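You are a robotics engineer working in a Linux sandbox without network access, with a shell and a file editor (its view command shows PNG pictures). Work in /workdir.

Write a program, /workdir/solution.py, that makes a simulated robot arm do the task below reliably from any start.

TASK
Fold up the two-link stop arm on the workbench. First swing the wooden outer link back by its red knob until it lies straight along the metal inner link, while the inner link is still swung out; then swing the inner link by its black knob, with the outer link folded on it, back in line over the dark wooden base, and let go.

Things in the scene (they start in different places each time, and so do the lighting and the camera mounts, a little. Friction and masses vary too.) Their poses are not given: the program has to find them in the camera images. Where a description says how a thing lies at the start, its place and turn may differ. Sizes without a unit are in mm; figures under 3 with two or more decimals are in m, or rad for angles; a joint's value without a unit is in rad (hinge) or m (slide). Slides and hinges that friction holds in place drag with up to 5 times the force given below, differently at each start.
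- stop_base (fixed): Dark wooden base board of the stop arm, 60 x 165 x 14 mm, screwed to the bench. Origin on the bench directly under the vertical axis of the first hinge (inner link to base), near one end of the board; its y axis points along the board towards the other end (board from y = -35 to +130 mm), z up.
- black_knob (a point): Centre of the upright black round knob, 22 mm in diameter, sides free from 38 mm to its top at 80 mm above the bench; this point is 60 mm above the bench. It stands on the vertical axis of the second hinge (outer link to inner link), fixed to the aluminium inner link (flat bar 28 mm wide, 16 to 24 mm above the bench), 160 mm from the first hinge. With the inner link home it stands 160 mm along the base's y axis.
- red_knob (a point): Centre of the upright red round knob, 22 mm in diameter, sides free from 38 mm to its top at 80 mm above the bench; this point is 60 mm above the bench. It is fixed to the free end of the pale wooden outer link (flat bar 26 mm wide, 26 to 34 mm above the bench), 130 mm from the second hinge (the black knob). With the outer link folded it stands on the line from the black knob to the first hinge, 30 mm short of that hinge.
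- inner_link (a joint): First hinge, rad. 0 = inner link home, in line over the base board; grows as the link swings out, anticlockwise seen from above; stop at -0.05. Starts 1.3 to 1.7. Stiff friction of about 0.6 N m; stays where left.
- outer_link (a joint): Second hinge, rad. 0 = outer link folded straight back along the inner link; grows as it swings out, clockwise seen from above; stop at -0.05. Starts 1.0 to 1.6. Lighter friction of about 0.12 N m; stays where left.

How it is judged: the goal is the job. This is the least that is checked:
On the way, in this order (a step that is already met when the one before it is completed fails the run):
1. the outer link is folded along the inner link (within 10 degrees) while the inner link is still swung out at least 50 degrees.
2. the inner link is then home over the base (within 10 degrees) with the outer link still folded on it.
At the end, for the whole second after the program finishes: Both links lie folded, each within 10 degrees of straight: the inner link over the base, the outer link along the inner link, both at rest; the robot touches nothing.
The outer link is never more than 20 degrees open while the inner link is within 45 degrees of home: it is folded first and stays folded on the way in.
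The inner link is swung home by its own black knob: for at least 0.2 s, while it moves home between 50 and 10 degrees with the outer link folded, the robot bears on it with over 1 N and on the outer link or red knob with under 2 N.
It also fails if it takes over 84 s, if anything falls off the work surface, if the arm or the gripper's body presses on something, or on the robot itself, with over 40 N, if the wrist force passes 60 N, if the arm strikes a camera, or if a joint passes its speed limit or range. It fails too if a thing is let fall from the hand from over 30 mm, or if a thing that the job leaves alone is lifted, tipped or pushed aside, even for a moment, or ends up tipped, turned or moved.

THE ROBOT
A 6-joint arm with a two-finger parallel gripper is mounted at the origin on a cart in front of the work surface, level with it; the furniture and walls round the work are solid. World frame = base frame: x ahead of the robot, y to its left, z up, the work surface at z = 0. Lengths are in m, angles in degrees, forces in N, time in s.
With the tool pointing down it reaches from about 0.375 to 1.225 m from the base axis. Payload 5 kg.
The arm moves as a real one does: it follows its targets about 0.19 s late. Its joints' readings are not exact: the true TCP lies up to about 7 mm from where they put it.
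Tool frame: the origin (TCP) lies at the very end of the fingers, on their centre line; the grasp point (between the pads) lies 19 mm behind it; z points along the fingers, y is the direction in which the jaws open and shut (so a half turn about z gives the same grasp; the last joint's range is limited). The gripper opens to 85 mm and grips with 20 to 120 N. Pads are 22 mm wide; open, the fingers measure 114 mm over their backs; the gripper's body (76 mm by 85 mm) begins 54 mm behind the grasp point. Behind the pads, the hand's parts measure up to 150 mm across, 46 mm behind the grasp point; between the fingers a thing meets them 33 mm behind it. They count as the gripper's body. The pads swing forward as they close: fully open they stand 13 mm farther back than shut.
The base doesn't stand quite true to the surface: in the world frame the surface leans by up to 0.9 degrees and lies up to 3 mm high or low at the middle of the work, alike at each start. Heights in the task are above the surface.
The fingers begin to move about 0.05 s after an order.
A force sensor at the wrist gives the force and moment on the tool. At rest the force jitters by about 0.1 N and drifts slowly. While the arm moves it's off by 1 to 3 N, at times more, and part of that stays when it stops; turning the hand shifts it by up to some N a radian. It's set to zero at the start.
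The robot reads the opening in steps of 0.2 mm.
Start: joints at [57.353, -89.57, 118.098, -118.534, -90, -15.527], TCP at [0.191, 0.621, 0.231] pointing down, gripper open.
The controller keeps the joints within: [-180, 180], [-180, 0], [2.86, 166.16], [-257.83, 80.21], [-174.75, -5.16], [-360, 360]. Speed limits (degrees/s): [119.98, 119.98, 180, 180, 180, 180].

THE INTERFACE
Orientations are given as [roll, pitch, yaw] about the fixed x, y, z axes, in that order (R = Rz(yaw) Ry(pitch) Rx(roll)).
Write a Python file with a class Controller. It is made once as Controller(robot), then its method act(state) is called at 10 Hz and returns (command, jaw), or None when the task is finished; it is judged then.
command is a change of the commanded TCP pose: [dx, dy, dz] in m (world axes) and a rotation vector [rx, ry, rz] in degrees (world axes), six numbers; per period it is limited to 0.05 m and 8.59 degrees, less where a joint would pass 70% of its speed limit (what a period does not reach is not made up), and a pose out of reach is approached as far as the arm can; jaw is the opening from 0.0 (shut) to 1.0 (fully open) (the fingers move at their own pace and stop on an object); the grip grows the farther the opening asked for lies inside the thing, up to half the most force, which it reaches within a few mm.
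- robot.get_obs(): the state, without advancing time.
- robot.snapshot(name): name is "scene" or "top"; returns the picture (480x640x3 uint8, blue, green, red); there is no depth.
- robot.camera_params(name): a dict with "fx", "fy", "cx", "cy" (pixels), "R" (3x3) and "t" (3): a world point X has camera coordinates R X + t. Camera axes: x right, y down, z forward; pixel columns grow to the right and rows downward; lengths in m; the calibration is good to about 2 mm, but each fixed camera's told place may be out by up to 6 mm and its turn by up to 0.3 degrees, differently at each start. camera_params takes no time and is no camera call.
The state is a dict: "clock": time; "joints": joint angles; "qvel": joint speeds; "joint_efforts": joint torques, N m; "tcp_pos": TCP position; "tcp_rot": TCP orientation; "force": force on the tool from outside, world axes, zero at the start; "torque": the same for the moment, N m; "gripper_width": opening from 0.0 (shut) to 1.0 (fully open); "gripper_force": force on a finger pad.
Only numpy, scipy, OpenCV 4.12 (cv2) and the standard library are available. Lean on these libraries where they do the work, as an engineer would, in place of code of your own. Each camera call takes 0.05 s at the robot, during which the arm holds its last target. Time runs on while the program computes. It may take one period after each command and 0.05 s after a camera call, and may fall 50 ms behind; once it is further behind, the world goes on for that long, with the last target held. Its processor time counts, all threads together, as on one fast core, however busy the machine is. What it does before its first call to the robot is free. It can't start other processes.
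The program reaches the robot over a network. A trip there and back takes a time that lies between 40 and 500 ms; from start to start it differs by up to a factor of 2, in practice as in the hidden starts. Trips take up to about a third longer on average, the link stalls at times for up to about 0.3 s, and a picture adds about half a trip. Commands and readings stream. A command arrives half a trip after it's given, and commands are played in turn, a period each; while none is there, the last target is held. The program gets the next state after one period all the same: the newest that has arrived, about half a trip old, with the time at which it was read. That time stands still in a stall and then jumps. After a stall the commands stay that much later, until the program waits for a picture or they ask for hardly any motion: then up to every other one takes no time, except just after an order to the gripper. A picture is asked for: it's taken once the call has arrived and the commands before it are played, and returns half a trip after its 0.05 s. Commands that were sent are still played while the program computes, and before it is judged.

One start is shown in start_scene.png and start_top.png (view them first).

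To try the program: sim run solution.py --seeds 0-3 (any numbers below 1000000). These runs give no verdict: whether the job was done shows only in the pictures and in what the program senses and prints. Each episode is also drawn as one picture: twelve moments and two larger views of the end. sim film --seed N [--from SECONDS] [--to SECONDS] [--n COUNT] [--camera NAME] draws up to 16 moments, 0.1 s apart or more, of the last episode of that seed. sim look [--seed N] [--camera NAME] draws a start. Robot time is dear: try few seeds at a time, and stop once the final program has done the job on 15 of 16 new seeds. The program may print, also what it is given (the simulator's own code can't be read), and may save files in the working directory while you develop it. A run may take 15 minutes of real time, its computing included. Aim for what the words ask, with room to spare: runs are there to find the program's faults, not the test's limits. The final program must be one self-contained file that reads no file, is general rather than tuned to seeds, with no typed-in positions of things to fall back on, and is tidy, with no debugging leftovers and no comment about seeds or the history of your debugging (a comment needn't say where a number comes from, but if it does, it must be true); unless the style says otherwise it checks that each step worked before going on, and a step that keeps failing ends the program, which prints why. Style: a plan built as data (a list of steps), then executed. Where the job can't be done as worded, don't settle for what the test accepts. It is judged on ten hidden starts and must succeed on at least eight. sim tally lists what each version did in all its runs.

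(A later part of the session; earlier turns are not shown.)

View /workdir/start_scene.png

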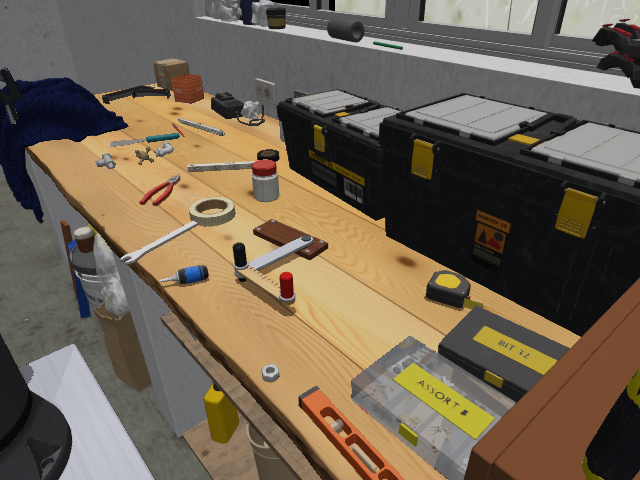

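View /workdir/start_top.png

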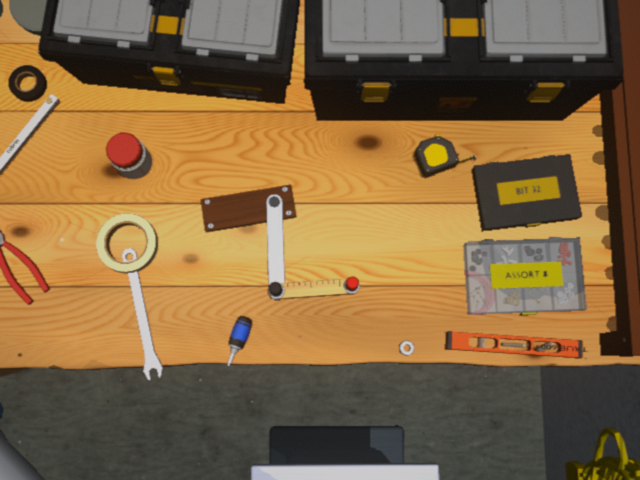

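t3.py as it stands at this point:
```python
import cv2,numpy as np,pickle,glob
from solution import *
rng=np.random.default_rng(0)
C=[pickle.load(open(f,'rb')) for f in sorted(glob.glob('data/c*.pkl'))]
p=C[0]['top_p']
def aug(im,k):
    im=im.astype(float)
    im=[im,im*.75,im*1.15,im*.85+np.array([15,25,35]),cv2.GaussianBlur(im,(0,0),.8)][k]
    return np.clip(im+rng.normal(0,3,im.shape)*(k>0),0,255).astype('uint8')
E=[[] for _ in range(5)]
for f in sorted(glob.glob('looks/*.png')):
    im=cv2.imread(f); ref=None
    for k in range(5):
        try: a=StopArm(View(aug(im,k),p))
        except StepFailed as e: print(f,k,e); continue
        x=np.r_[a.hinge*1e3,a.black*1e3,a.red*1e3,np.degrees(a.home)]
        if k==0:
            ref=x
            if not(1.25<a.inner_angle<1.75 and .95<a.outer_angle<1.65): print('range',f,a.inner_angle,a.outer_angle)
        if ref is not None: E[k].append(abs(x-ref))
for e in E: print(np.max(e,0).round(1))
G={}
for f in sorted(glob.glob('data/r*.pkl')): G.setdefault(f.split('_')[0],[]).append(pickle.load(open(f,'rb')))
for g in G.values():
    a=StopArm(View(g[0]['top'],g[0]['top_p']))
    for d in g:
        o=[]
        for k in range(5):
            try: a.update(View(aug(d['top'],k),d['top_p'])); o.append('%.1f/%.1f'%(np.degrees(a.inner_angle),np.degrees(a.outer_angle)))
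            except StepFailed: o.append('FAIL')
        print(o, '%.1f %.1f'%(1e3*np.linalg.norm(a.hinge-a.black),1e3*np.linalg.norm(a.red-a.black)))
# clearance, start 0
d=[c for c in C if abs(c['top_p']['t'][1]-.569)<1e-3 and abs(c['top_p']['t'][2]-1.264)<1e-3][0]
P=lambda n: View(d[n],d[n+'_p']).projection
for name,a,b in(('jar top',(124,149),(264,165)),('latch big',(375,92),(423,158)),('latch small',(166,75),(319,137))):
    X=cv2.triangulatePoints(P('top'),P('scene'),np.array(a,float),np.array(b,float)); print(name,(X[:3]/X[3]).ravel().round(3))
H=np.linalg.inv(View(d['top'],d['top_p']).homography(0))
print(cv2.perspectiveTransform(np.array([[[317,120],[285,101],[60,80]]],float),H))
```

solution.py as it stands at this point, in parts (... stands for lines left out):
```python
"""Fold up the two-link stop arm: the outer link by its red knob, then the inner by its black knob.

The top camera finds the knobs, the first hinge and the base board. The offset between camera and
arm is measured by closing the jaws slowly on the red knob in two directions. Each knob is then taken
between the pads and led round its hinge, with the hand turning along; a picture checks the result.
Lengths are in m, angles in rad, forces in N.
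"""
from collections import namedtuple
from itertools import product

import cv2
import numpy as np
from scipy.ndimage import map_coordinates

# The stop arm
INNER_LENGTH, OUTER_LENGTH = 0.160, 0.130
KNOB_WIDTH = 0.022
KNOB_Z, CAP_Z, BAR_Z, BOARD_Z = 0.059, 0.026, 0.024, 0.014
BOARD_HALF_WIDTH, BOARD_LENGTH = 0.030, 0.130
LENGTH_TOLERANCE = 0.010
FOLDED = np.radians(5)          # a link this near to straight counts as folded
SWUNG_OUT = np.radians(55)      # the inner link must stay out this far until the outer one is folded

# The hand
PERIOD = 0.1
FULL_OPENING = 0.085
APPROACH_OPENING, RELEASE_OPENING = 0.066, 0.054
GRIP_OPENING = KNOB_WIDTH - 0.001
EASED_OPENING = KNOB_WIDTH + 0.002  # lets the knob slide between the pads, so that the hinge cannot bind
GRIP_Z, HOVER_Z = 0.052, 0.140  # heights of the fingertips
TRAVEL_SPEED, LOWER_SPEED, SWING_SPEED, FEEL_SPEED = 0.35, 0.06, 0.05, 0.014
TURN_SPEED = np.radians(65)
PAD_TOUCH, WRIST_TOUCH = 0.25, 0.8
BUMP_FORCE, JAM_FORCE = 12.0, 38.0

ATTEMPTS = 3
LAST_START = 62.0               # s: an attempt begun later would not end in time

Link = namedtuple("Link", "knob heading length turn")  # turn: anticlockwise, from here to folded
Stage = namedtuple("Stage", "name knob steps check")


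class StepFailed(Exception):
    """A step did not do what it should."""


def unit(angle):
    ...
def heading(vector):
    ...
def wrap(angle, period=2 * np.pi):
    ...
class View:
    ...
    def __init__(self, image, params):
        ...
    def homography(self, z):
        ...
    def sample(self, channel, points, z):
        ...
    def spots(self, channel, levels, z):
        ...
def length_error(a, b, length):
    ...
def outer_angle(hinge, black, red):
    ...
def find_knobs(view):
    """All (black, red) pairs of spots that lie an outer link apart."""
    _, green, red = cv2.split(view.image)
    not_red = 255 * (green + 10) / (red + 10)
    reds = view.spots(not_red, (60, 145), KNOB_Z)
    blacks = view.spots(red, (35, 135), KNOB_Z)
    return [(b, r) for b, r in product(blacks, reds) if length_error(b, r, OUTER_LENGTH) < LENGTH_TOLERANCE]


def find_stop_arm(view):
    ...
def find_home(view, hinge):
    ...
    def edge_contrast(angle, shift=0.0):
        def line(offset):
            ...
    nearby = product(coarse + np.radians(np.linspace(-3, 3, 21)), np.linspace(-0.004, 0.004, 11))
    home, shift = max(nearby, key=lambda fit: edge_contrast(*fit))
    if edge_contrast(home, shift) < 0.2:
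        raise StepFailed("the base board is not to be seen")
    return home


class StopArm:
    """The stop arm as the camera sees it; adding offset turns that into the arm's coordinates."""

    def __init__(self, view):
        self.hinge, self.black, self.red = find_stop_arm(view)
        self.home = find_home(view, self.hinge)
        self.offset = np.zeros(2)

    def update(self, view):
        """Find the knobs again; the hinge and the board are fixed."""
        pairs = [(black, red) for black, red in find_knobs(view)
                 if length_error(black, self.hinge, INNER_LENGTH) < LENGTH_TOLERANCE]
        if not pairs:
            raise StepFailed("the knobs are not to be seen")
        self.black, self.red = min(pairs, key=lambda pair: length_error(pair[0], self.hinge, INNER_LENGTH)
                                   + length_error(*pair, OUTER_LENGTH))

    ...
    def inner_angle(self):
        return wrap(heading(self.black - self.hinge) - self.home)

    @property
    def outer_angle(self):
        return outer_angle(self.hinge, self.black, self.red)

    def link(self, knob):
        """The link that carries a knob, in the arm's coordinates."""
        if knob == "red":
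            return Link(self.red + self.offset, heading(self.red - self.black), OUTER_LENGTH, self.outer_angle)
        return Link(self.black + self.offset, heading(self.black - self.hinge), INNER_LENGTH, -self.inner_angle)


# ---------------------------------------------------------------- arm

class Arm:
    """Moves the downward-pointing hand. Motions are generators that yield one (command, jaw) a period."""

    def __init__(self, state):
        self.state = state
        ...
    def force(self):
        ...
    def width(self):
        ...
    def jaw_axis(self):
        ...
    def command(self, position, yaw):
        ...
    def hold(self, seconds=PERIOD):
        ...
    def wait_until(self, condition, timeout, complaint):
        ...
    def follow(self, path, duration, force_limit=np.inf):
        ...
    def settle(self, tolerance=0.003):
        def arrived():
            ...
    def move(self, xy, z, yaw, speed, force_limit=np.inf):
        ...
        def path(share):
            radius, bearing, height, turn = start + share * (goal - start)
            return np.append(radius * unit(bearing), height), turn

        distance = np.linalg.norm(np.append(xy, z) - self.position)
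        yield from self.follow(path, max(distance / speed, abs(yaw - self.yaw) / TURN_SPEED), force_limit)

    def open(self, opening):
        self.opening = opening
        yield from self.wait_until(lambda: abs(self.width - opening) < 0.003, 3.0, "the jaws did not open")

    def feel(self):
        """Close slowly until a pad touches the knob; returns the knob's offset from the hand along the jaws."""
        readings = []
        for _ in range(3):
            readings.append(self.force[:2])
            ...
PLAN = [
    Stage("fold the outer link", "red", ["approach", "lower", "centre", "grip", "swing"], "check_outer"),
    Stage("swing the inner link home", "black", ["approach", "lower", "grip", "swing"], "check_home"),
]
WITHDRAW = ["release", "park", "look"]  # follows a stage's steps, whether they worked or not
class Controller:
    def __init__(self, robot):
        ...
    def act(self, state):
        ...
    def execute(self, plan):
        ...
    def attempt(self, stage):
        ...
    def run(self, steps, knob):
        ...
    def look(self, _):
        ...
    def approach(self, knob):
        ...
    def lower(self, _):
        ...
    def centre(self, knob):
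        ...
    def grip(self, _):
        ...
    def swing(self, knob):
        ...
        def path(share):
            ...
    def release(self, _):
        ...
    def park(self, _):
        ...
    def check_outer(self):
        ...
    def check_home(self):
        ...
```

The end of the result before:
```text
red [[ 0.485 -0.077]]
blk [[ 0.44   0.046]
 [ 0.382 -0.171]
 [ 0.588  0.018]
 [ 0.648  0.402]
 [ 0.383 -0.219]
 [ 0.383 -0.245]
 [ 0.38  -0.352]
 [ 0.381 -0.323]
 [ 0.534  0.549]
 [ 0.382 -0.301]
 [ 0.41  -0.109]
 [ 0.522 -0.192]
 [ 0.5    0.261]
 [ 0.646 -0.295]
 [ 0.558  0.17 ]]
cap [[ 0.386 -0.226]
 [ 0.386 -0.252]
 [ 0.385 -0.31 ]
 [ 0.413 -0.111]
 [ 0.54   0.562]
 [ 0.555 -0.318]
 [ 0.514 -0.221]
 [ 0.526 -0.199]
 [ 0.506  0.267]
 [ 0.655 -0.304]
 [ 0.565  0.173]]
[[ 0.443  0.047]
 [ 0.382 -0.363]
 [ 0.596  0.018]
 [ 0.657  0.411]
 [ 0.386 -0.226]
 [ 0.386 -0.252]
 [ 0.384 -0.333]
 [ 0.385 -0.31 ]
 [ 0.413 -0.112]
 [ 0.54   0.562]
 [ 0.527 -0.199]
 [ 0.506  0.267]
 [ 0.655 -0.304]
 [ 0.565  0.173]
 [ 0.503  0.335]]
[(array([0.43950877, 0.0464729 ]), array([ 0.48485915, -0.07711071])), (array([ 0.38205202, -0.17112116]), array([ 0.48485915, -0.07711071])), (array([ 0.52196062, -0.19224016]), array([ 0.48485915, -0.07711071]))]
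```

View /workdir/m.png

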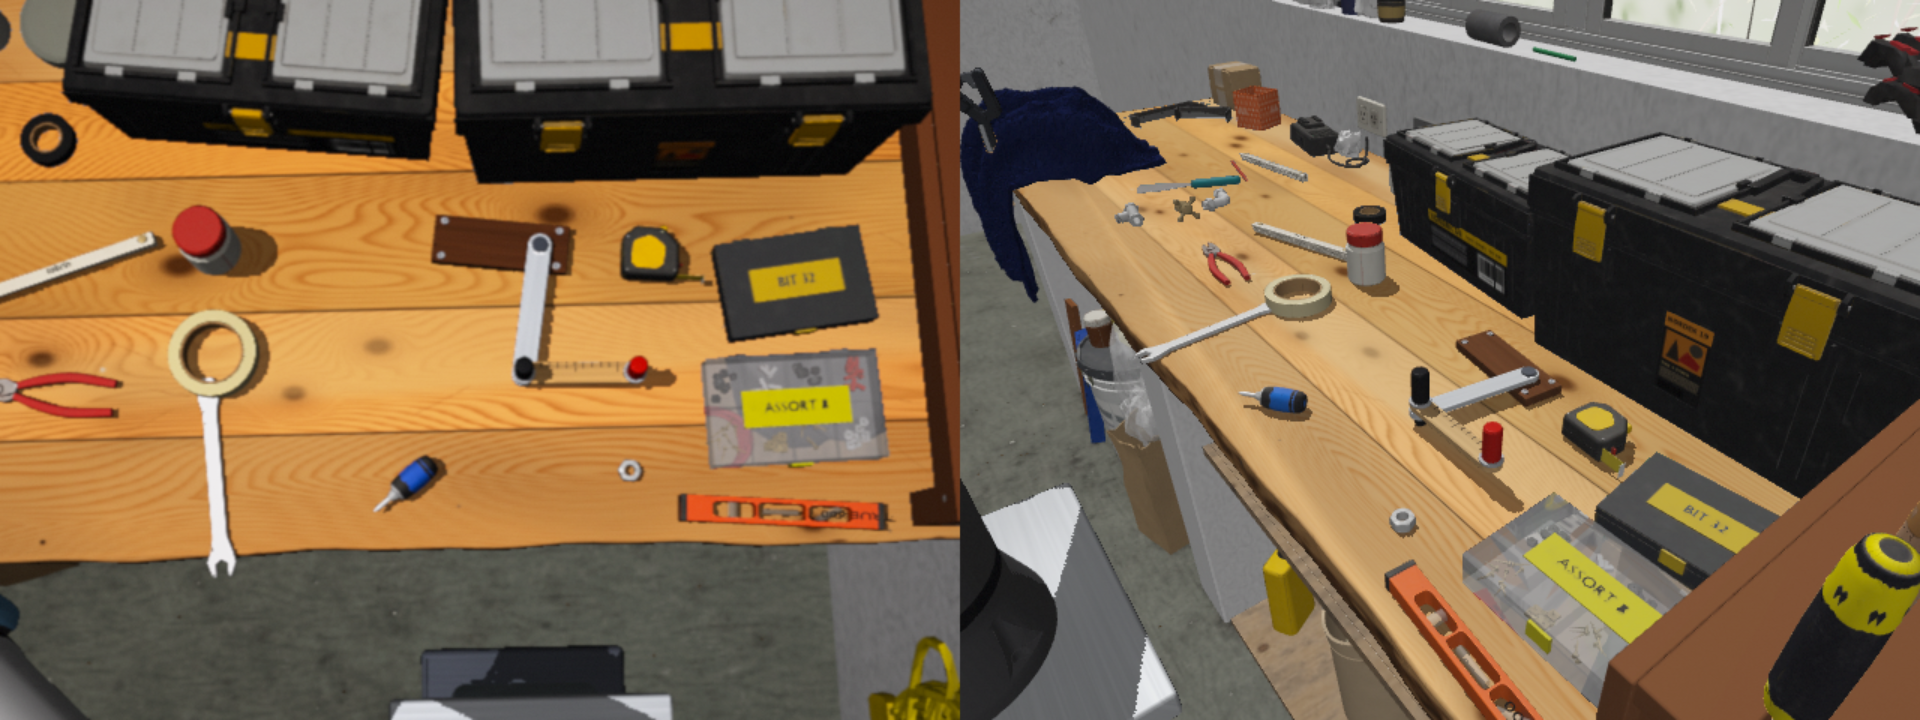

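```bash
cd /workdir; python3 - <<'E'
s=open('solution.py').read()
def rep(a,b):
    global s
    assert s.count(a)>=1,a
    s=s.replace(a,b)
rep("(70, 170)","(45, 170)")
rep('''        self.black, self.red = min(pairs, key=lambda pair: length_error(pair[0], self.hinge, INNER_LENGTH)
                                   + length_error(*pair, OUTER_LENGTH))
''','''        # Knots in the bench also show as dark spots, but the knob is darker.
        self.black, self.red = min(pairs, key=lambda pair: view.sample(view.image[..., 2], pair[0], BLACK_Z)[0])
''')
rep("(60, 145), KNOB_Z","(60, 145), RED_Z")
rep("(35, 135), KNOB_Z","(35, 135), BLACK_Z")
rep("KNOB_Z, CAP_Z, BAR_Z, BOARD_Z = 0.059, 0.026, 0.024, 0.014","BLACK_Z, RED_Z = 0.059, 0.066   # heights of the knobs' spots; the red one's bright top weighs more\nCAP_Z, BAR_Z, BOARD_Z = 0.026, 0.024, 0.014")
open('solution.py','w').write(s)
s=open('t3.py').read()
s=s[:s.index('# clearance')]+'''d=C[3]
P=lambda n: View(d[n],d[n+'_p']).projection
for name,a,b in(('jar top',(198,229),(1364-960,230)),('latch big',(561,130),(1592-960,210)),('big corner',(456,103),(1533-960,165)),('latch small',(250,117),(1443-960,180))):
    X=cv2.triangulatePoints(P('top'),P('scene'),np.array(a)/1.5,np.array(b)/1.5); print(name,(X[:3]/X[3]).ravel().round(3))
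'''
open('t3.py','w').write(s)
E
python3 t3.py; sim run solution.py --seeds 13,58,29,28 | grep -v ' sw '
```

```text
[0. 0. 0. 0. 0. 0. 0.]
[0.3 0.2 0.9 0.6 2.2 1.1 0.6]
[0.2 0.2 0.9 0.6 0.4 0.2 0.6]
[0.4 0.2 1.5 0.8 3.2 1.2 0.6]
[0.2 0.2 1.8 0.6 0.6 0.4 0.6]
['81.5/71.2', '81.5/71.0', '81.5/71.2', '81.5/70.7', '81.5/71.1'] 160.9 130.2
['80.9/1.3', '80.9/1.3', '80.9/1.4', '80.8/1.1', '80.9/1.3'] 161.3 131.7
['2.4/1.0', '2.4/0.7', '2.3/0.8', '2.9/-0.2', '2.4/0.7'] 159.4 129.2
['88.6/82.4', '88.7/82.3', '88.6/82.4', '88.7/81.9', '88.8/82.3'] 160.9 129.1
['88.2/0.6', '88.2/0.6', '88.3/0.6', '88.2/0.4', '88.2/0.7'] 161.2 131.1
['1.9/0.8', '1.9/0.5', '1.9/0.8', '2.8/-0.4', '2.0/0.4'] 159.9 128.5
['94.1/88.7', '94.2/88.7', '94.1/88.6', '94.0/88.5', '94.2/88.6'] 160.9 128.4
['93.7/0.7', '93.7/0.7', '93.7/0.7', '93.7/0.5', '94.0/0.6'] 160.7 130.6
['1.3/0.5', '1.3/0.5', '1.6/0.5', '1.9/-0.2', '1.5/0.2'] 158.9 128.2
['1.3/0.6', '1.3/0.5', '1.5/0.5', '1.9/0.0', '1.4/0.3'] 159.4 128.7
['0.4/0.6', '0.5/0.6', '0.7/0.6', '0.9/0.1', '0.5/0.3'] 159.5 128.8
jar top [0.689 0.373 0.084]
latch big [ 0.74  -0.04   0.238]
big corner [0.761 0.07  0.259]
latch small [0.791 0.298 0.167]
seed 13: ran (53.33 s, 0.08 s of it while the program computed)
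  peaks (forces smoothed over 0.04 s; joint_speed as a share of its limit): {'wrist_N': 9.91, 'joint_speed': 0.48}
  printed:
    0.0 look None [0. 0. 0.] [0. 0. 0.]
    Seen: inner link at 76.4 degrees, outer link at 88.7.
    0.0 approach red [0. 0. 0.] [0. 0. 0.]
    3.9 lower red [0.     0.0003 0.    ] [ 0.3 -0.8  0. ]
    6.4 centre red [-0.      0.      0.0003] [ 0.2 -0.5  0.5]
      touch w 28.5 push -2.25 gf 1.23
      offset [-0.0036 -0.0004]
      touch w 27.6 push -3.76 gf 1.69
      offset [-0.0033 -0.0035]
    19.3 grip red [ 0.  0. -0.] [ 0.5 -1.   0.1]
    20.9 swing red [ 0.0004 -0.0001  0.0003] [ 2.1 -0.8  2.8]
    26.3 release red [ 0.0002 -0.0003  0.0001] [ 5.1 -4.7 -1.5]
    28.0 park red [ 0.     -0.     -0.0639] [ 2.9 -2.4  0. ]
    32.1 look red [ 0.0001 -0.     -0.    ] [2.  1.8 0.2]
    Seen: inner link at 75.6 degrees, outer link at 1.2.
    32.1 approach black [ 0.0001 -0.     -0.    ] [2.  1.8 0.2]
    35.7 lower black [-0.      0.0003  0.    ] [1.9 1.9 0.4]
    38.2 grip black [-0.     -0.      0.0003] [ 2.   1.8 -0.1]
    40.1 swing black [-0.      0.0003  0.0001] [-0.1  7.3  3.9]
    45.6 release black [-0.0013  0.0002 -0.0008] [-4.3  4.3 -2.4]
    47.2 park black [ 0.     -0.     -0.0639] [ 3.8  0.6 -0.4]
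    51.2 look black [ 0.0002 -0.     -0.    ] [ 0.5 -1.  -0.1]
    Seen: inner link at 2.5 degrees, outer link at 0.0.
    Done: both links are folded.
seed 58: stopped at 42.13 s: the arm or the gripper's body pressed on something with over 40 N (gripper body on toolbox_small_c10) (42.13 s, 0.07 s of it while the program computed)
  peaks (forces smoothed over 0.04 s; joint_speed as a share of its limit): {'wrist_N': 49.14, 'joint_speed': 0.47}
  printed:
    0.0 look None [0. 0. 0.] [0. 0. 0.]
    Seen: inner link at 93.1 degrees, outer link at 61.2.
    0.0 approach red [0. 0. 0.] [0. 0. 0.]
    3.6 lower red [0.     0.0002 0.    ] [ 2.3  1.9 -0. ]
    6.0 centre red [-0.      0.      0.0002] [ 1.9  1.4 -0. ]
      touch w 22.1 push 2.30 gf 1.08
      offset [0.0005 0.0002]
      touch w 24.7 push 0.85 gf 0.43
      offset [0.     0.0016]
    18.6 grip red [0. 0. 0.] [2.1 1.8 0.2]
    20.1 swing red [ 0. -0.  0.] [1.4 1.8 2.1]
    24.0 release red [-0.0001 -0.0003 -0.0002] [ 3.4  3.1 -2.5]
    25.4 park red [ 0.0002 -0.     -0.0417] [ 2.4  6.  -0.1]
    29.4 look red [ 0.0002 -0.     -0.    ] [-5.5  2.7  0.5]
    Seen: inner link at 93.4 degrees, outer link at 0.8.
    29.4 approach black [ 0.0002 -0.     -0.    ] [-5.5  2.7  0.5]
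    32.5 lower black [-0.0001  0.0005  0.0001] [-5.7  2.5  0. ]
    34.9 grip black [-0.     -0.      0.0002] [-5.4  2.6  0.2]
    36.5 swing black [0.0001 0.0002 0.0001] [-5.8  6.8  2.3]
seed 29: ran (48.57 s, 0.09 s of it while the program computed)
  peaks (forces smoothed over 0.04 s; joint_speed as a share of its limit): {'wrist_N': 10.53, 'joint_speed': 0.36}
  printed:
    0.0 look None [0. 0. 0.] [0. 0. 0.]
    Seen: inner link at 77.2 degrees, outer link at 57.5.
    0.0 approach red [0. 0. 0.] [0. 0. 0.]
    3.7 lower red [0.0001 0.0001 0.    ] [-1.   1.1  0.2]
    6.2 centre red [-0.      0.      0.0002] [-0.9  1.1  0.3]
      touch w 29.6 push 1.67 gf 0.94
      offset [0.0041 0.0001]
      touch w 28.8 push -3.33 gf 1.58
      offset [ 0.0042 -0.0036]
    18.8 grip red [-0.  0.  0.] [-0.8  0.9 -0.1]
    20.4 swing red [-0.     -0.0001  0.    ] [-3.3  0.   2.7]
    24.2 release red [ 0.     -0.0002  0.    ] [-4.8 -1.7 -0.8]
    25.8 park red [ 0.0002 -0.0001 -0.0554] [-4.3  1.2 -0.2]
    29.0 look red [ 0.0002 -0.0001 -0.    ] [-5.   1.3  0.2]
    Seen: inner link at 76.3 degrees, outer link at 1.1.
    29.0 approach black [ 0.0002 -0.0001 -0.    ] [-5.   1.3  0.2]
    32.4 lower black [0.     0.0002 0.    ] [-4.8  1.4  0.4]
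    34.9 grip black [-0.      0.      0.0002] [-4.9  1.4  0.2]
    36.7 swing black [0.0002 0.0003 0.0002] [-6.   8.9  6.7]
    42.1 release black [-0.0008  0.0005 -0.0005] [-5.   7.3 -1.2]
    43.6 park black [ 0.0001 -0.     -0.0543] [-0.3  0.1 -0.2]
    46.5 look black [ 0.0005 -0.0002 -0.0001] [ 0.  -0.2 -0.1]
    Seen: inner link at 1.7 degrees, outer link at 1.0.
    Done: both links are folded.
seed 28: stopped at 42.28 s: the arm or the gripper's body pressed on something with over 40 N (gripper body on toolbox_small_c6) (42.28 s, 0.09 s of it while the program computed)
  peaks (forces smoothed over 0.04 s; joint_speed as a share of its limit): {'wrist_N': 41.87, 'joint_speed': 0.36}
  printed:
    0.0 look None [0. 0. 0.] [0. 0. 0.]
    Seen: inner link at 75.7 degrees, outer link at 68.2.
    0.0 approach red [0. 0. 0.] [0. 0. 0.]
    3.6 lower red [0.     0.0003 0.    ] [-0.1  0.1  0.4]
    6.1 centre red [-0.      0.      0.0003] [0.3 0.3 0.2]
      touch w 32.5 push 1.21 gf 0.62
      offset [ 0.0055 -0.001 ]
      touch w 35.9 push -6.50 gf 3.17
      offset [ 0.0041 -0.0083]
    17.9 grip red [0. 0. 0.] [ 0.1 -0.   0.5]
    19.5 swing red [-0. -0.  0.] [-1.7 -0.9  2.8]
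    23.7 release red [-0.     -0.0003  0.    ] [ 0.9 -1.6 -0.5]
    25.3 park red [ 0.0001 -0.     -0.0587] [-0.3  0.4 -0.9]
    28.6 look red [ 0.0003 -0.0001 -0.    ] [-0.1  1.   0.1]
    Seen: inner link at 74.6 degrees, outer link at 0.2.
    28.6 approach black [ 0.0003 -0.0001 -0.    ] [-0.1  1.   0.1]
    32.1 lower black [-0.      0.0003  0.    ] [0.2 1.3 0.3]
    34.6 grip black [-0.     -0.      0.0004] [ 0.3  0.9 -0.2]
    36.4 swing black [0.0002 0.0003 0.0002] [1.  7.  2.3]
    41.7 release black [-0.0009  0.0006 -0.0005] [-4.4  7.6 -2.2]
seed 13 drawn, picture: /workdir/pics/film_14_13.png
seed 28 drawn, picture: /workdir/pics/film_14_28.png
seed 29 drawn, picture: /workdir/pics/film_14_29.png
seed 58 drawn, picture: /workdir/pics/film_14_58.png
4 run
```

View /workdir/pics/film_14_58.png

View /workdir/pics/film_14_28.png

```bash
cd /workdir; cat > t4.py <<'E'
import cv2,numpy as np,pickle,glob
from solution import *
G={}
for f in sorted(glob.glob('data/r*.pkl')): G.setdefault(f.split('_')[0],[]).append(pickle.load(open(f,'rb')))
T=[]
for g in G.values():
    v=View(g[0]['top'],g[0]['top_p']); a=StopArm(v)
    print(a.hinge.round(3),np.degrees(a.home).round(),(a.hinge+.16*unit(a.home)).round(3))
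p=pickle.load(open(sorted(glob.glob('data/c*.pkl'))[0],'rb'))['top_p']
# all looks: home knob against the toolbox foot, in the picture's own frame
L=[]
for f in sorted(glob.glob('looks/*.png')):
    v=View(cv2.imread(f),p); a=StopArm(v); k=a.hinge+.16*unit(a.home)
    d=np.arange(.04,.4,.002); pts=k+d[:,None]*[1,0]
    val=v.sample(cv2.medianBlur(v.image.max(2).astype('uint8'),5).astype(float),pts,0.)
    L.append((d[np.argmax(val<35)].round(3),f,k.round(3),round(np.degrees(a.home))))
for l in sorted(L,key=lambda l:l[0])[:20]: print(l)
E
python3 t4.py
```

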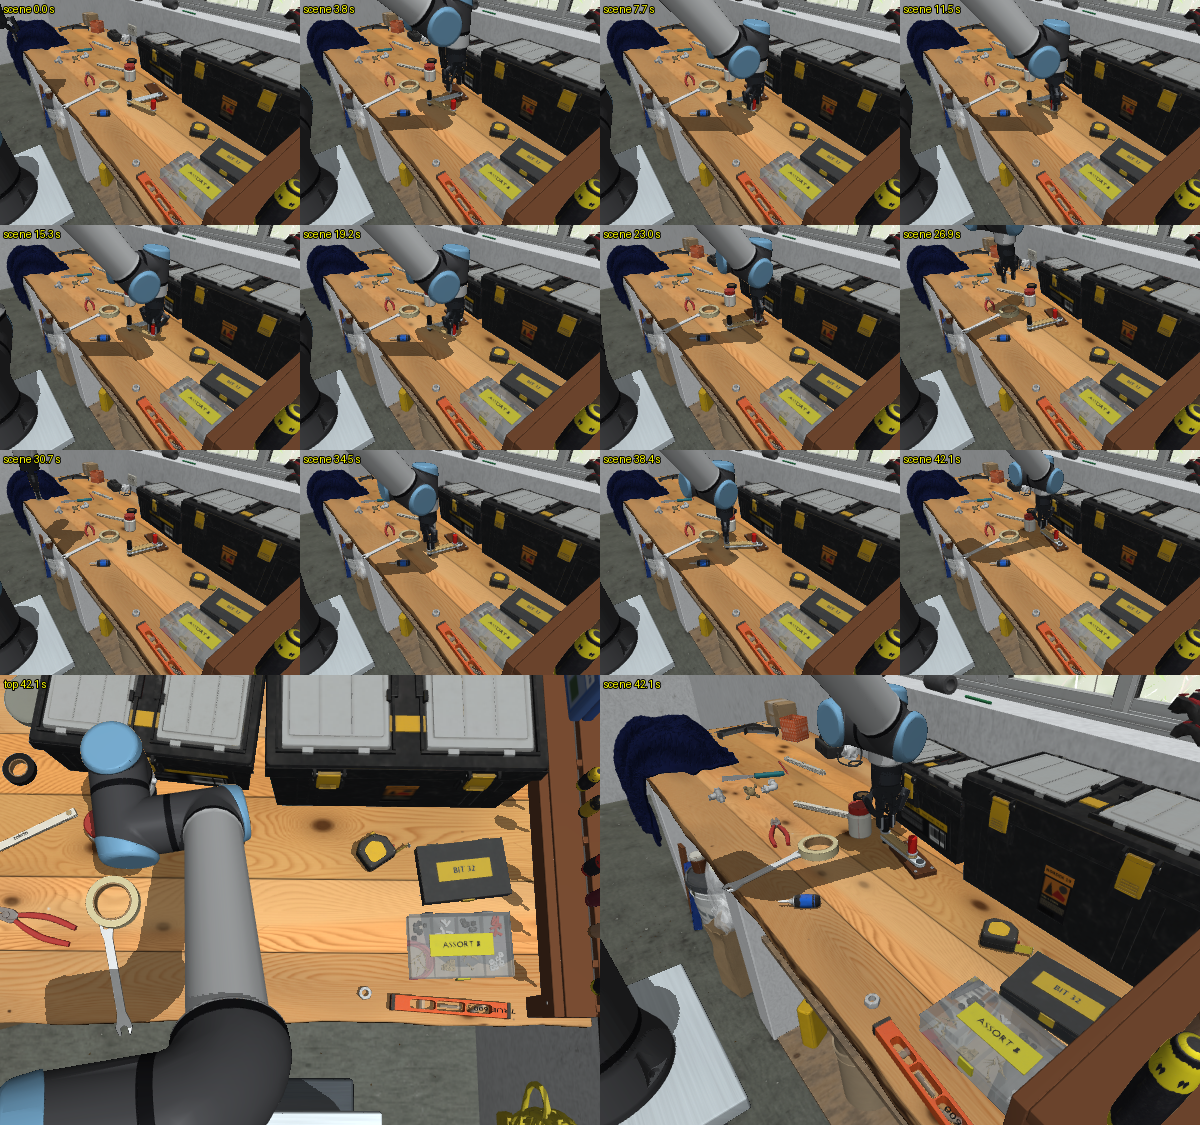

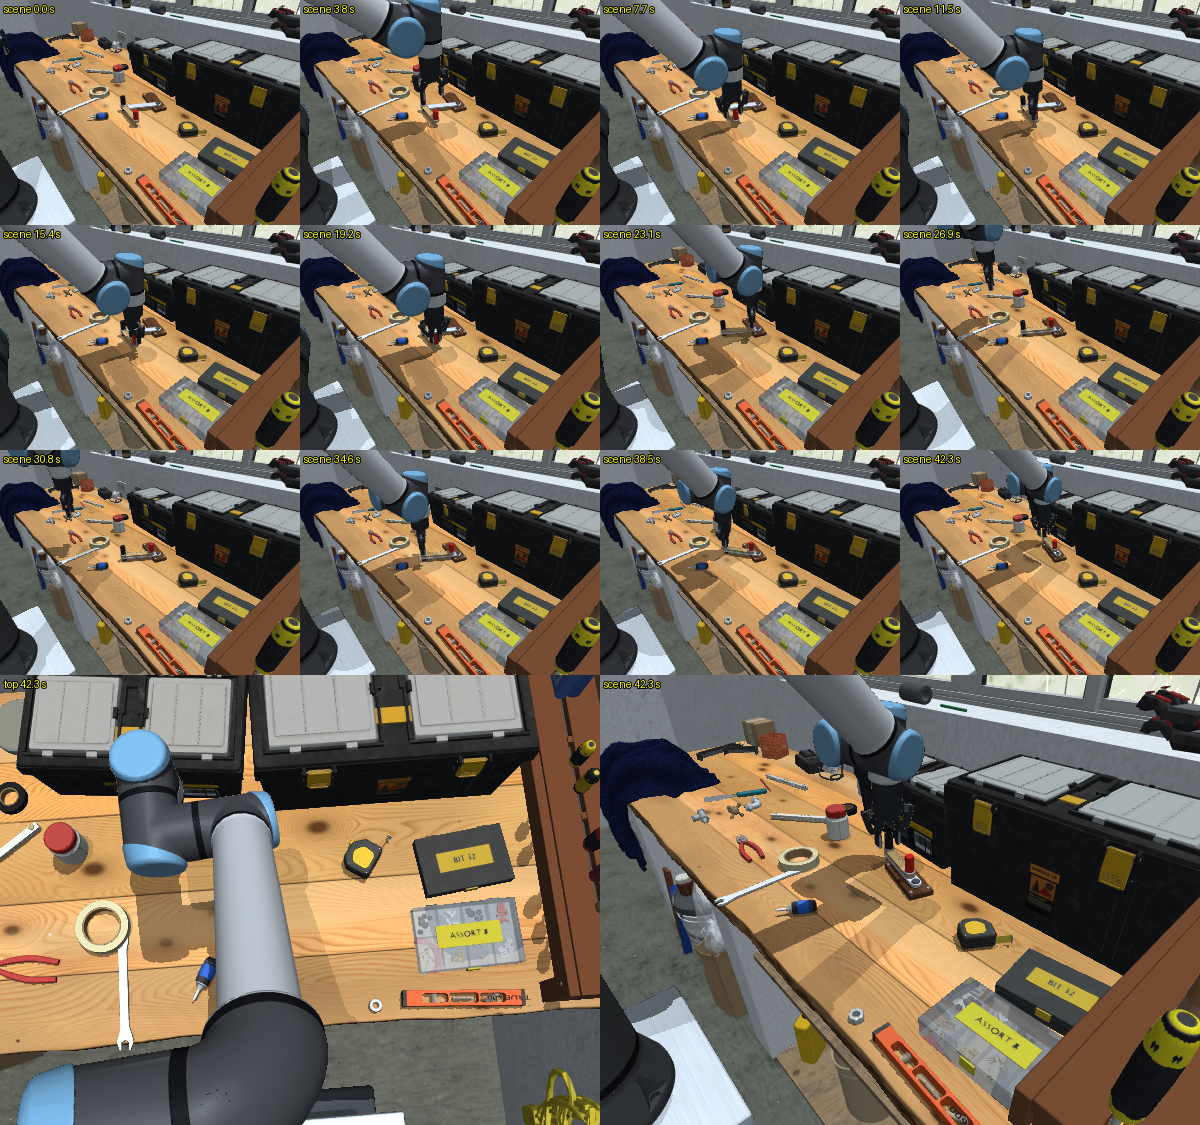

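```text
[0.657 0.012] 76.0 [0.695 0.168]
[0.714 0.127] 108.0 [0.664 0.279]
[ 0.682 -0.025] 83.0 [0.702 0.134]
[0.706 0.141] 76.0 [0.743 0.297]
[0.679 0.095] 72.0 [0.729 0.247]
[0.574 0.125] 90.0 [0.575 0.285]
[0.564 0.021] 72.0 [0.614 0.173]
(np.float64(0.04), 'looks/35.png', array([0.621, 0.271]), 99)
(np.float64(0.04), 'looks/59.png', array([0.604, 0.313]), 110)
(np.float64(0.074), 'looks/58.png', array([0.788, 0.296]), 71)
(np.float64(0.078), 'looks/28.png', array([0.742, 0.251]), 72)
(np.float64(0.088), 'looks/16.png', array([0.755, 0.162]), 65)
(np.float64(0.096), 'looks/15.png', array([0.729, 0.071]), 62)
(np.float64(0.1), 'looks/77.png', array([0.731, 0.098]), 64)
(np.float64(0.104), 'looks/23.png', array([0.731, 0.292]), 86)
(np.float64(0.104), 'looks/48.png', array([0.709, 0.191]), 77)
(np.float64(0.112), 'looks/81.png', array([0.756, 0.23 ]), 81)
(np.float64(0.116), 'looks/72.png', array([0.695, 0.142]), 83)
(np.float64(0.124), 'looks/40.png', array([0.718, 0.114]), 71)
(np.float64(0.126), 'looks/10.png', array([0.682, 0.157]), 92)
(np.float64(0.13), 'looks/11.png', array([0.688, 0.199]), 87)
(np.float64(0.13), 'looks/67.png', array([0.71 , 0.114]), 75)
(np.float64(0.136), 'looks/39.png', array([0.717, 0.108]), 86)
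(np.float64(0.144), 'looks/66.png', array([0.709, 0.266]), 86)
(np.float64(0.15), 'looks/68.png', array([0.69 , 0.189]), 72)
(np.float64(0.152), 'looks/41.png', array([0.68 , 0.299]), 86)
(np.float64(0.154), 'looks/46.png', array([0.679, 0.108]), 90)
```

```bash
cd /workdir; python3 - <<'E'
s=open('solution.py').read()
def rep(a,b):
    global s
    assert s.count(a)>=1,a
    s=s.replace(a,b)
s='''"""Fold up the two-link stop arm: the outer link by its red knob, then the inner by its black knob.

The top camera finds the knobs, the first hinge and the base board. The offset between camera and
arm is measured by closing the jaws slowly on the red knob in two directions. The red knob is led
round its hinge between the pads. The black knob is pushed round from behind with the side of the
shut fingers: it can end so near the toolboxes that a hand around it would strike them.
A picture checks each stage. Lengths are in m, angles in rad, forces in N.
"""
'''+s[s.index("from collections"):]
rep('''GRIP_Z, HOVER_Z''','''SHUT_OPENING = 0.001
PAD_WIDTH = 0.022
PUSH_GAP = 0.009                # between fingers and knob, before and after a push
DRAW_BACK, LEAST_REACH = 0.07, 0.42
GRIP_Z, HOVER_Z''')
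rep('''Link = namedtuple("Link", "knob heading length turn")  # turn: anticlockwise, from here to folded
Stage = namedtuple("Stage", "name knob steps check")
''','''Stage = namedtuple("Stage", "name steps release check")
''')
rep('''

class StopArm:''','''

class Link(namedtuple("Link", "knob heading length turn")):
    """A link seen from above; turn is the anticlockwise angle from where it is to folded."""

    def point(self, turned=0.0, aside=0.0):
        """Where the knob is once the link has turned, or a point that far anticlockwise beside it."""
        pivot, angle = self.knob - self.length * unit(self.heading), self.heading + turned
        return pivot + self.length * unit(angle) + aside * unit(angle + np.pi / 2)


class StopArm:''')
a=s.index("    def link(self, knob):"); b=s.index("# ---------------------------------------------------------------- arm")
s=s[:a]+'''    @property
    def outer(self):
        """The outer link in the arm's coordinates."""
        return Link(self.red + self.offset, heading(self.red - self.black), OUTER_LENGTH, self.outer_angle)

    @property
    def inner(self):
        """The inner link in the arm's coordinates."""
        return Link(self.black + self.offset, heading(self.black - self.hinge), INNER_LENGTH, -self.inner_angle)


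'''+s[b:]
rep('''    def open(self, opening):
        self.opening = opening
        yield from self.wait_until(lambda: abs(self.width - opening) < 0.003, 3.0, "the jaws did not open")
''','''    def hover(self, xy, yaw, opening):
        """Come above a point, with this yaw or its opposite, whichever is nearer."""
        self.opening = opening
        yield from self.move(xy, HOVER_Z, self.yaw + wrap(yaw - self.yaw, np.pi), TRAVEL_SPEED)
        yield from self.settle()

    def swing(self, link, start, aside):
        """Follow a link's knob round its hinge from a start angle to folded, turning with the link."""
        yaw, sweep = self.yaw, link.turn - start

        def path(share):
            if round(self.state["clock"]*10)%6==0: print("  sw %.2f %.2f w %.1f gf %.1f" % (self.state["clock"], share, self.width*1e3, self.state["gripper_force"]), self.force.round(1))  # DBG
            return np.append(link.point(start + share * sweep, aside), GRIP_Z), yaw + share * sweep

        yield from self.follow(path, abs(sweep) * link.length / SWING_SPEED, JAM_FORCE)
        yield from self.settle(0.006)  # the hinge's drag holds the hand back a little

    def open(self, opening):
        self.opening = opening
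        yield from self.wait_until(lambda: abs(self.width - opening) < 0.003, 3.0, "the jaws did not open")
''')
s=s[:s.index("PLAN = [")]+'''PLAN = [
    Stage("fold the outer link", steps=["above_red", "lower", "centre", "grip", "lead_red"],
          release="let_go", check="outer_fault"),
    Stage("swing the inner link home", steps=["behind_black", "lower", "push_black"],
          release="back_off", check="home_fault"),
]
WITHDRAW = ["rise", "park", "look"]  # follows a stage's release, whether its steps worked or not


class Controller:
    def __init__(self, robot):
        self.robot = robot
        self.arm = None
        self.stop_arm = None
        self.program = self.execute(PLAN)

    def act(self, state):
        if self.arm is None:
            self.arm = Arm(state)
        self.arm.state = state
        return next(self.program, None)

    def execute(self, plan):
        try:
            yield from self.run(["look"])
            for stage in plan:
                yield from self.attempt(stage)
            print("Done: both links are folded.")
        except StepFailed as failure:
            print(f"Stopped: {failure}.")

    def attempt(self, stage):
        for _ in range(ATTEMPTS):
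            if self.arm.state["clock"] > LAST_START:
                raise StepFailed(f"no time is left to {stage.name}")
            try:
                yield from self.run(stage.steps)
            except StepFailed as failure:
                print(f"Trying to {stage.name}: {failure}.")
            yield from self.run([stage.release] + WITHDRAW)
            fault = getattr(self, stage.check)()
            if not fault:
                return
            print(f"After trying to {stage.name}: {fault}.")
        raise StepFailed(f"{ATTEMPTS} attempts to {stage.name} failed")

    def run(self, steps):
        for step in steps:
            print("%.1f" % self.arm.state["clock"], step, self.arm.position.round(3), self.arm.force.round(1))  # DBG
            yield from getattr(self, step)()

    # Steps

    def look(self):
        for tries_left in reversed(range(ATTEMPTS)):
            view = View(self.robot.snapshot("top"), self.robot.camera_params("top"))
            import pickle; pickle.dump(dict(top=view.image.astype(np.uint8), top_p=self.robot.camera_params("top")), open("data/r%d_%02d.pkl" % (abs(self.robot.camera_params("top")["t"][1])*1e6, self.arm.state["clock"]), "wb"))  # DBG
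            try:
                if self.stop_arm is None:
                    self.stop_arm = StopArm(view)
                else:
                    self.stop_arm.update(view)
                break
            except StepFailed:
                if not tries_left:
                    raise
                yield from self.arm.hold(0.3)
        print(f"Seen: inner link at {np.degrees(self.stop_arm.inner_angle):.1f} degrees, "
              f"outer link at {np.degrees(self.stop_arm.outer_angle):.1f}.")

    def above_red(self):
        """Come above the red knob with the jaws open across its link."""
        link = self.stop_arm.outer
        yield from self.arm.hover(link.knob, link.heading, APPROACH_OPENING)

    def lower(self):
        arm = self.arm
        yield from arm.move(arm.position[:2], GRIP_Z, arm.yaw, LOWER_SPEED, BUMP_FORCE)
        yield from arm.settle()

    def centre(self):
        """Measure the camera's offset by feeling the red knob across and along its link."""
        arm, stop_arm = self.arm, self.stop_arm
        if stop_arm.outer_angle < FEELABLE:
            return
        across = arm.yaw
        for next_yaw in (across + np.pi / 2, across):
            stop_arm.offset = stop_arm.offset + (yield from arm.feel())
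            print("  offset", stop_arm.offset.round(4))  # DBG
            yield from arm.open(RELEASE_OPENING)
            yield from arm.move(stop_arm.outer.knob, GRIP_Z, next_yaw, LOWER_SPEED, BUMP_FORCE)
            yield from arm.settle()

    def grip(self):
        """Close on the knob, make sure that it is there, and ease off."""
        arm = self.arm
        while arm.opening > GRIP_OPENING:
            arm.opening = max(arm.opening - 0.004, GRIP_OPENING)
            yield from arm.hold()
        yield from arm.wait_until(lambda: arm.width < KNOB_WIDTH + 0.001 and arm.state["gripper_force"] > 2,
                                  2.0, "the jaws did not close on the knob")
        arm.opening = EASED_OPENING
        yield from arm.hold(0.3)

    def lead_red(self):
        yield from self.arm.swing(self.stop_arm.outer, 0.0, 0.0)

    def let_go(self):
        yield from self.arm.open(RELEASE_OPENING)

    def behind_black(self):
        """Come above the spot just behind the black knob, with the fingers shut and side-on to it."""
        link, start = self.stop_arm.inner, PUSH_GAP / INNER_LENGTH
        yield from self.arm.hover(link.point(start, PUSH_DISTANCE), link.heading + start + np.pi / 2, SHUT_OPENING)

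    def push_black(self):
        yield from self.arm.swing(self.stop_arm.inner, PUSH_GAP / INNER_LENGTH, PUSH_DISTANCE)

    def back_off(self):
        arm, stop_arm = self.arm, self.stop_arm
        backwards = unit(heading(arm.position[:2] - stop_arm.hinge - stop_arm.offset) + np.pi / 2)
        yield from arm.move(arm.position[:2] + PUSH_GAP * backwards, arm.position[2], arm.yaw, LOWER_SPEED)

    def rise(self):
        """Rise clear of the knobs, then draw back from the toolboxes so that the hand has room to turn."""
        arm = self.arm
        yield from arm.move(arm.position[:2], HOVER_Z, arm.yaw, TRAVEL_SPEED / 2)
        reach = max(np.linalg.norm(arm.position[:2]) - DRAW_BACK, LEAST_REACH)
        yield from arm.move(reach * unit(heading(arm.position)), HOVER_Z + 0.02, arm.yaw, TRAVEL_SPEED / 2)

    def park(self):
        """Go back to the start, out of the camera's view."""
        arm = self.arm
        yaw = arm.start_yaw + wrap(arm.yaw - arm.start_yaw, np.pi)
        yield from arm.move(arm.start_position[:2], arm.start_position[2], yaw, TRAVEL_SPEED)
        yield from arm.settle()

    # Checks: each returns a fault that another attempt can mend, and raises on one that it cannot

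    def outer_fault(self):
        if self.stop_arm.inner_angle < SWUNG_OUT:
            raise StepFailed("the inner link is no longer swung out")
        return "the outer link is not folded" if abs(self.stop_arm.outer_angle) > FOLDED else None

    def home_fault(self):
        if abs(self.stop_arm.outer_angle) > 1.5 * FOLDED:
            raise StepFailed("the outer link has opened again")
        return "the inner link is not home" if self.stop_arm.inner_angle > FOLDED else None
'''
rep("PAD_WIDTH = 0.022\n","PAD_WIDTH = 0.022\nPUSH_DISTANCE = (PAD_WIDTH + KNOB_WIDTH) / 2\n")
rep("\n# The hand","FEELABLE = np.radians(40)       # folded further, the outer link would not give way to a pad along it\n\n# The hand")
open('solution.py','w').write(s)
E
sim run solution.py --seeds 58,28,15,16
```

```text
seed 58: ran (50.58 s, 0.07 s of it while the program computed)
  peaks (forces smoothed over 0.04 s; joint_speed as a share of its limit): {'wrist_N': 12.48, 'joint_speed': 0.48}
  printed:
    0.0 look [0.191 0.621 0.231] [0. 0. 0.]
    Seen: inner link at 93.1 degrees, outer link at 61.2.
    0.0 above_red [0.191 0.621 0.231] [0. 0. 0.]
    3.6 lower [0.591 0.046 0.14 ] [ 2.3  1.9 -0. ]
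    6.0 centre [0.591 0.046 0.052] [ 1.9  1.4 -0. ]
      touch w 22.1 push 2.30 gf 1.08
      offset [0.0005 0.0002]
      touch w 24.7 push 0.85 gf 0.43
      offset [0.     0.0016]
    18.6 grip [0.591 0.047 0.052] [2.1 1.8 0.2]
    20.1 lead_red [0.591 0.047 0.052] [1.4 1.8 2.1]
      sw 20.96 0.27 w 24.1 gf 1.5 [ 0.5 -0.1  1.3]
      sw 21.55 0.48 w 24.1 gf 1.6 [ 1.8 -1.5 -1.3]
      sw 21.65 0.52 w 24.1 gf 1.6 [ 1.3 -1.4 -1.3]
      sw 22.16 0.70 w 24.1 gf 1.6 [ 2.5 -0.2 -1.9]
      sw 22.77 0.91 w 24.1 gf 1.6 [ 3.2  0.7 -2.6]
      sw 22.84 0.95 w 24.1 gf 1.6 [ 3.1  1.1 -2.6]
    24.0 let_go [0.677 0.147 0.052] [ 3.4  3.1 -2.5]
    24.5 rise [0.677 0.147 0.052] [2.8 6.  0.2]
    26.1 park [0.609 0.132 0.16 ] [2.6 6.3 0.4]
    30.3 look [0.191 0.621 0.231] [-5.4  2.6  0.3]
    Seen: inner link at 93.4 degrees, outer link at 0.7.
    30.3 behind_black [0.191 0.621 0.231] [-5.4  2.6  0.3]
    33.6 lower [0.545 0.14  0.14 ] [-3.2  8.2  0.1]
    36.0 push_black [0.545 0.14  0.052] [-3.3  8.4  0.4]
      sw 35.99 0.00 w 1.1 gf 0.0 [-3.3  8.4  0.4]
      sw 36.58 0.10 w 1.1 gf 0.0 [-2.6  8.4  0.9]
      sw 37.20 0.21 w 1.1 gf 3.2 [-4.   2.2  0.2]
      sw 37.79 0.32 w 1.1 gf 3.2 [-5.8  3.7 -1. ]
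      sw 38.39 0.44 w 0.9 gf 3.3 [-7.8  5.9 -1.5]
      sw 39.00 0.55 w 0.9 gf 3.4 [-9.7  8.5 -1.3]
      sw 39.59 0.66 w 0.9 gf 3.5 [-9.5 11.4 -1.8]
      sw 40.19 0.77 w 0.9 gf 3.5 [-8.2 11.6 -1.3]
      sw 40.77 0.88 w 1.1 gf 3.4 [-6.1 11.9 -2. ]
      sw 41.40 0.99 w 1.1 gf 3.9 [-4.4 14.8 -3.1]
    42.5 back_off [0.723 0.304 0.052] [-2.6 14.1 -2. ]
    43.0 rise [0.714 0.304 0.052] [ 1.1  7.4 -1.1]
    44.7 park [0.649 0.277 0.16 ] [2.7 6.1 0.6]
    48.7 look [0.191 0.621 0.231] [-5.5  2.7  0.4]
    Seen: inner link at 1.7 degrees, outer link at 0.2.
    Done: both links are folded.
seed 28: ran (49.16 s, 0.09 s of it while the program computed)
  peaks (forces smoothed over 0.04 s; joint_speed as a share of its limit): {'wrist_N': 10.92, 'joint_speed': 0.36}
  printed:
    0.0 look [0.191 0.621 0.231] [0. 0. 0.]
    Seen: inner link at 75.7 degrees, outer link at 68.2.
    0.0 above_red [0.191 0.621 0.231] [0. 0. 0.]
    3.6 lower [0.519 0.054 0.14 ] [-0.1  0.1  0.4]
    6.1 centre [0.519 0.054 0.052] [0.3 0.3 0.2]
      touch w 32.5 push 1.21 gf 0.62
      offset [ 0.0055 -0.001 ]
      touch w 35.9 push -6.50 gf 3.17
      offset [ 0.0041 -0.0083]
    17.9 grip [0.523 0.046 0.052] [ 0.1 -0.   0.5]
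    19.5 lead_red [0.523 0.046 0.052] [-1.7 -0.9  2.8]
      sw 19.79 0.08 w 24.1 gf 0.0 [-0.2 -0.2  0.4]
      sw 20.38 0.27 w 24.1 gf 0.8 [-2.3 -1.4  1.2]
      sw 21.00 0.47 w 24.1 gf 0.9 [-1.3 -2.   0.5]
      sw 21.59 0.66 w 24.1 gf 0.9 [-0.9 -1.3  0.7]
      sw 22.20 0.85 w 24.1 gf 0.9 [-0.  -1.9  0. ]
      sw 22.77 1.00 w 24.1 gf 0.9 [ 0.2 -1.9 -0.7]
    23.7 let_go [0.657 0.104 0.052] [ 0.9 -1.6 -0.5]
    24.4 rise [0.657 0.104 0.052] [-0.1  0.7  0.2]
    26.1 park [0.588 0.093 0.16 ] [ 0.9  1.  -0.6]
    29.2 look [0.191 0.621 0.231] [0.5 1.1 0.1]
    Seen: inner link at 74.7 degrees, outer link at 0.2.
    29.2 behind_black [0.191 0.621 0.231] [0.5 1.1 0.1]
    32.7 lower [0.533 0.149 0.14 ] [-0.1 -0.2 -0.1]
    35.3 push_black [0.533 0.149 0.052] [-0.5 -0.2  0.3]
      sw 35.35 0.02 w 1.1 gf 0.0 [-0.2 -0.   0.4]
      sw 35.95 0.15 w 1.1 gf 0.0 [ 0.  -0.3  0.2]
      sw 36.55 0.28 w 1.1 gf 3.2 [-4.4 -5.4  2.6]
      sw 36.65 0.31 w 1.1 gf 3.2 [-5.1 -5.3  2.1]
      sw 37.24 0.44 w 1.1 gf 3.2 [-6.6 -3.4  0.9]
      sw 37.75 0.56 w 0.9 gf 3.3 [-7.4 -0.8  0.8]
      sw 37.84 0.58 w 0.9 gf 3.3 [-8.2  0.1  1. ]
      sw 38.95 0.83 w 0.9 gf 3.5 [-9.   6.5 -0.9]
      sw 39.03 0.85 w 0.9 gf 3.5 [-9.   7.4 -1.2]
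      sw 39.64 0.98 w 0.9 gf 2.8 [-8.   4.8 -1.5]
    40.8 back_off [0.712 0.246 0.052] [-6.3  6.7 -1.3]
    41.3 rise [0.703 0.247 0.052] [-5.4  5.8 -1.6]
    43.0 park [0.637 0.224 0.16 ] [-0.7  0.4 -0.3]
    47.0 look [0.191 0.621 0.231] [0.3 0.7 0.2]
    Seen: inner link at 1.3 degrees, outer link at 0.4.
    Done: both links are folded.
seed 15: ran (49.5 s, 0.08 s of it while the program computed)
  peaks (forces smoothed over 0.04 s; joint_speed as a share of its limit): {'wrist_N': 11.15, 'joint_speed': 0.36}
  printed:
    0.0 look [0.191 0.621 0.231] [0. 0. 0.]
    Seen: inner link at 87.4 degrees, outer link at 61.1.
    0.0 above_red [0.191 0.621 0.231] [0. 0. 0.]
    3.7 lower [ 0.513 -0.108  0.14 ] [-1.2  0.5  0.3]
    6.2 centre [ 0.513 -0.108  0.052] [-0.7  0.1  0.5]
      touch w 22.7 push 1.09 gf 0.53
      offset [0.0007 0.0001]
      touch w 30.3 push -3.21 gf 1.67
      offset [ 0.0011 -0.0044]
    18.7 grip [ 0.514 -0.112  0.052] [-0.7  0.2  0.1]
    20.2 lead_red [ 0.514 -0.112  0.052] [-1.9  0.5  2.3]
      sw 20.45 0.05 w 24.1 gf 0.0 [-0.6  0.5  0.3]
      sw 20.95 0.23 w 24.1 gf 0.6 [-2.3 -1.3  0.8]
      sw 21.02 0.27 w 24.1 gf 0.6 [-2.  -0.5  0.1]
      sw 21.65 0.48 w 24.1 gf 0.6 [-1.8 -1.2  0.1]
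      sw 22.16 0.66 w 24.1 gf 0.6 [-2.2 -2.1 -0.1]
      sw 22.25 0.70 w 24.1 gf 0.6 [-1.9 -1.9 -0.2]
      sw 22.75 0.88 w 24.1 gf 0.6 [-2.4 -1.6 -0.6]
      sw 22.85 0.91 w 24.1 gf 0.6 [-2.3 -1.5  0.2]
    24.0 let_go [ 0.622 -0.036  0.052] [-2.  -2.2 -0.4]
    24.7 rise [ 0.622 -0.036  0.052] [-2.2 -0.6  0.2]
    26.4 park [ 0.552 -0.032  0.16 ] [-1.8 -0.8  0.3]
    29.6 look [0.191 0.621 0.231] [-2.3 -0.7  0.3]
    Seen: inner link at 86.8 degrees, outer link at 1.1.
    29.6 behind_black [0.191 0.621 0.231] [-2.3 -0.7  0.3]
    33.2 lower [ 0.492 -0.008  0.14 ] [0.2 0.  0.5]
    35.6 push_black [ 0.492 -0.008  0.052] [-0.1  0.1  0.5]
      sw 35.97 0.07 w 1.1 gf 0.0 [-0.4 -0.   0.6]
      sw 36.58 0.19 w 1.1 gf 3.2 [-2.9 -6.2 -0.4]
      sw 37.17 0.30 w 1.1 gf 3.2 [-3.5 -5.4 -2.1]
      sw 37.78 0.42 w 0.9 gf 3.3 [-6.  -2.9 -1.7]
      sw 37.85 0.44 w 0.9 gf 3.3 [-6.3 -3.1 -2.1]
      sw 38.38 0.54 w 0.9 gf 3.4 [-8.4 -0.2 -0.8]
      sw 38.96 0.66 w 0.9 gf 3.4 [-7.4  1.8 -1.2]
      sw 39.58 0.77 w 0.9 gf 3.4 [-6.7  3.4 -1.5]
      sw 40.17 0.89 w 0.9 gf 3.1 [-5.8  3.8 -0.2]
      sw 40.75 1.00 w 1.1 gf 4.0 [-4.8  6.9 -0.7]
    41.6 back_off [0.687 0.11  0.052] [-2.8  8.1 -0.5]
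    42.1 rise [0.678 0.113 0.052] [ 0.4 -2.   0.3]
    43.8 park [0.609 0.101 0.16 ] [ 0.7 -1.8  0.5]
    47.7 look [0.191 0.621 0.231] [-2.1 -0.7  0.2]
    Seen: inner link at 2.2 degrees, outer link at -0.3.
    Done: both links are folded.
seed 16: ran (48.88 s, 0.08 s of it while the program computed)
  peaks (forces smoothed over 0.04 s; joint_speed as a share of its limit): {'wrist_N': 13.82, 'joint_speed': 0.36}
  printed:
    0.0 look [0.191 0.621 0.231] [0. 0. 0.]
    Seen: inner link at 88.3 degrees, outer link at 57.3.
    0.0 above_red [0.191 0.621 0.231] [0. 0. 0.]
    3.7 lower [ 0.541 -0.032  0.14 ] [ 1.2  0.3 -0.2]
    6.1 centre [ 0.541 -0.032  0.052] [ 1.3  0.4 -0.1]
      touch w 33.9 push 0.99 gf 0.55
      offset [0.0061 0.0013]
      touch w 24.7 push 5.64 gf 2.84
      offset [0.0058 0.003 ]
    18.1 grip [ 0.546 -0.029  0.052] [ 1.2  0.3 -0.2]
    19.6 lead_red [ 0.546 -0.029  0.052] [-0.3 -0.4  2.8]
      sw 19.75 0.06 w 24.1 gf 0.0 [ 1.2  0.4 -0.1]
      sw 20.38 0.28 w 24.1 gf 0.7 [ 0.  -0.7  0.6]
      sw 20.98 0.50 w 24.1 gf 0.7 [ 0.7 -0.6 -1.1]
      sw 21.56 0.72 w 24.1 gf 0.7 [ 0.5  0.1 -2.2]
      sw 22.17 0.94 w 24.1 gf 0.7 [ 1.   1.2 -0.9]
    23.3 let_go [0.641 0.052 0.052] [ 1.1  1.5 -0.9]
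    23.9 rise [0.641 0.052 0.052] [2.7 2.3 0. ]
    25.6 park [0.571 0.046 0.16 ] [ 2.5  2.1 -0.4]
    28.7 look [0.191 0.621 0.231] [2.5 2.5 0. ]
    Seen: inner link at 88.8 degrees, outer link at 0.5.
    28.7 behind_black [0.191 0.621 0.231] [2.5 2.5 0. ]
    32.0 lower [0.509 0.067 0.14 ] [ 0.1 -0.4  0.1]
    34.4 push_black [0.509 0.067 0.052] [-0.2  0.3  0.3]
      sw 34.81 0.07 w 1.1 gf 0.0 [-0.4  0.3  0.3]
      sw 35.42 0.18 w 1.1 gf 3.2 [-3.4 -5.7  0.5]
      sw 36.00 0.30 w 1.1 gf 3.2 [-5.1 -4.5  0.3]
      sw 36.62 0.41 w 0.9 gf 3.3 [-9.3 -1.2 -0.8]
      sw 37.21 0.53 w 0.9 gf 3.5 [-11.5   1.8  -0.1]
      sw 38.40 0.76 w 1.1 gf 3.7 [-11.8   7.3  -2.1]
      sw 39.02 0.88 w 1.1 gf 4.5 [-10.6  12.1  -2.5]
      sw 39.62 0.99 w 1.1 gf 3.5 [-9.6  9.7 -1.9]
    40.7 back_off [0.7   0.2   0.052] [-7.  11.2 -1.9]
    41.2 rise [0.691 0.202 0.052] [-3.   2.5 -0.4]
    42.9 park [0.624 0.182 0.16 ] [-2.6  1.8  0.7]
    47.0 look [0.191 0.621 0.231] [2.5 2.7 0.5]
    Seen: inner link at 1.1 degrees, outer link at 0.5.
    Done: both links are folded.
seed 15 drawn, picture: /workdir/pics/film_18_15.png
seed 16 drawn, picture: /workdir/pics/film_18_16.png
seed 28 drawn, picture: /workdir/pics/film_18_28.png
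seed 58 drawn, picture: /workdir/pics/film_18_58.png
4 run
```

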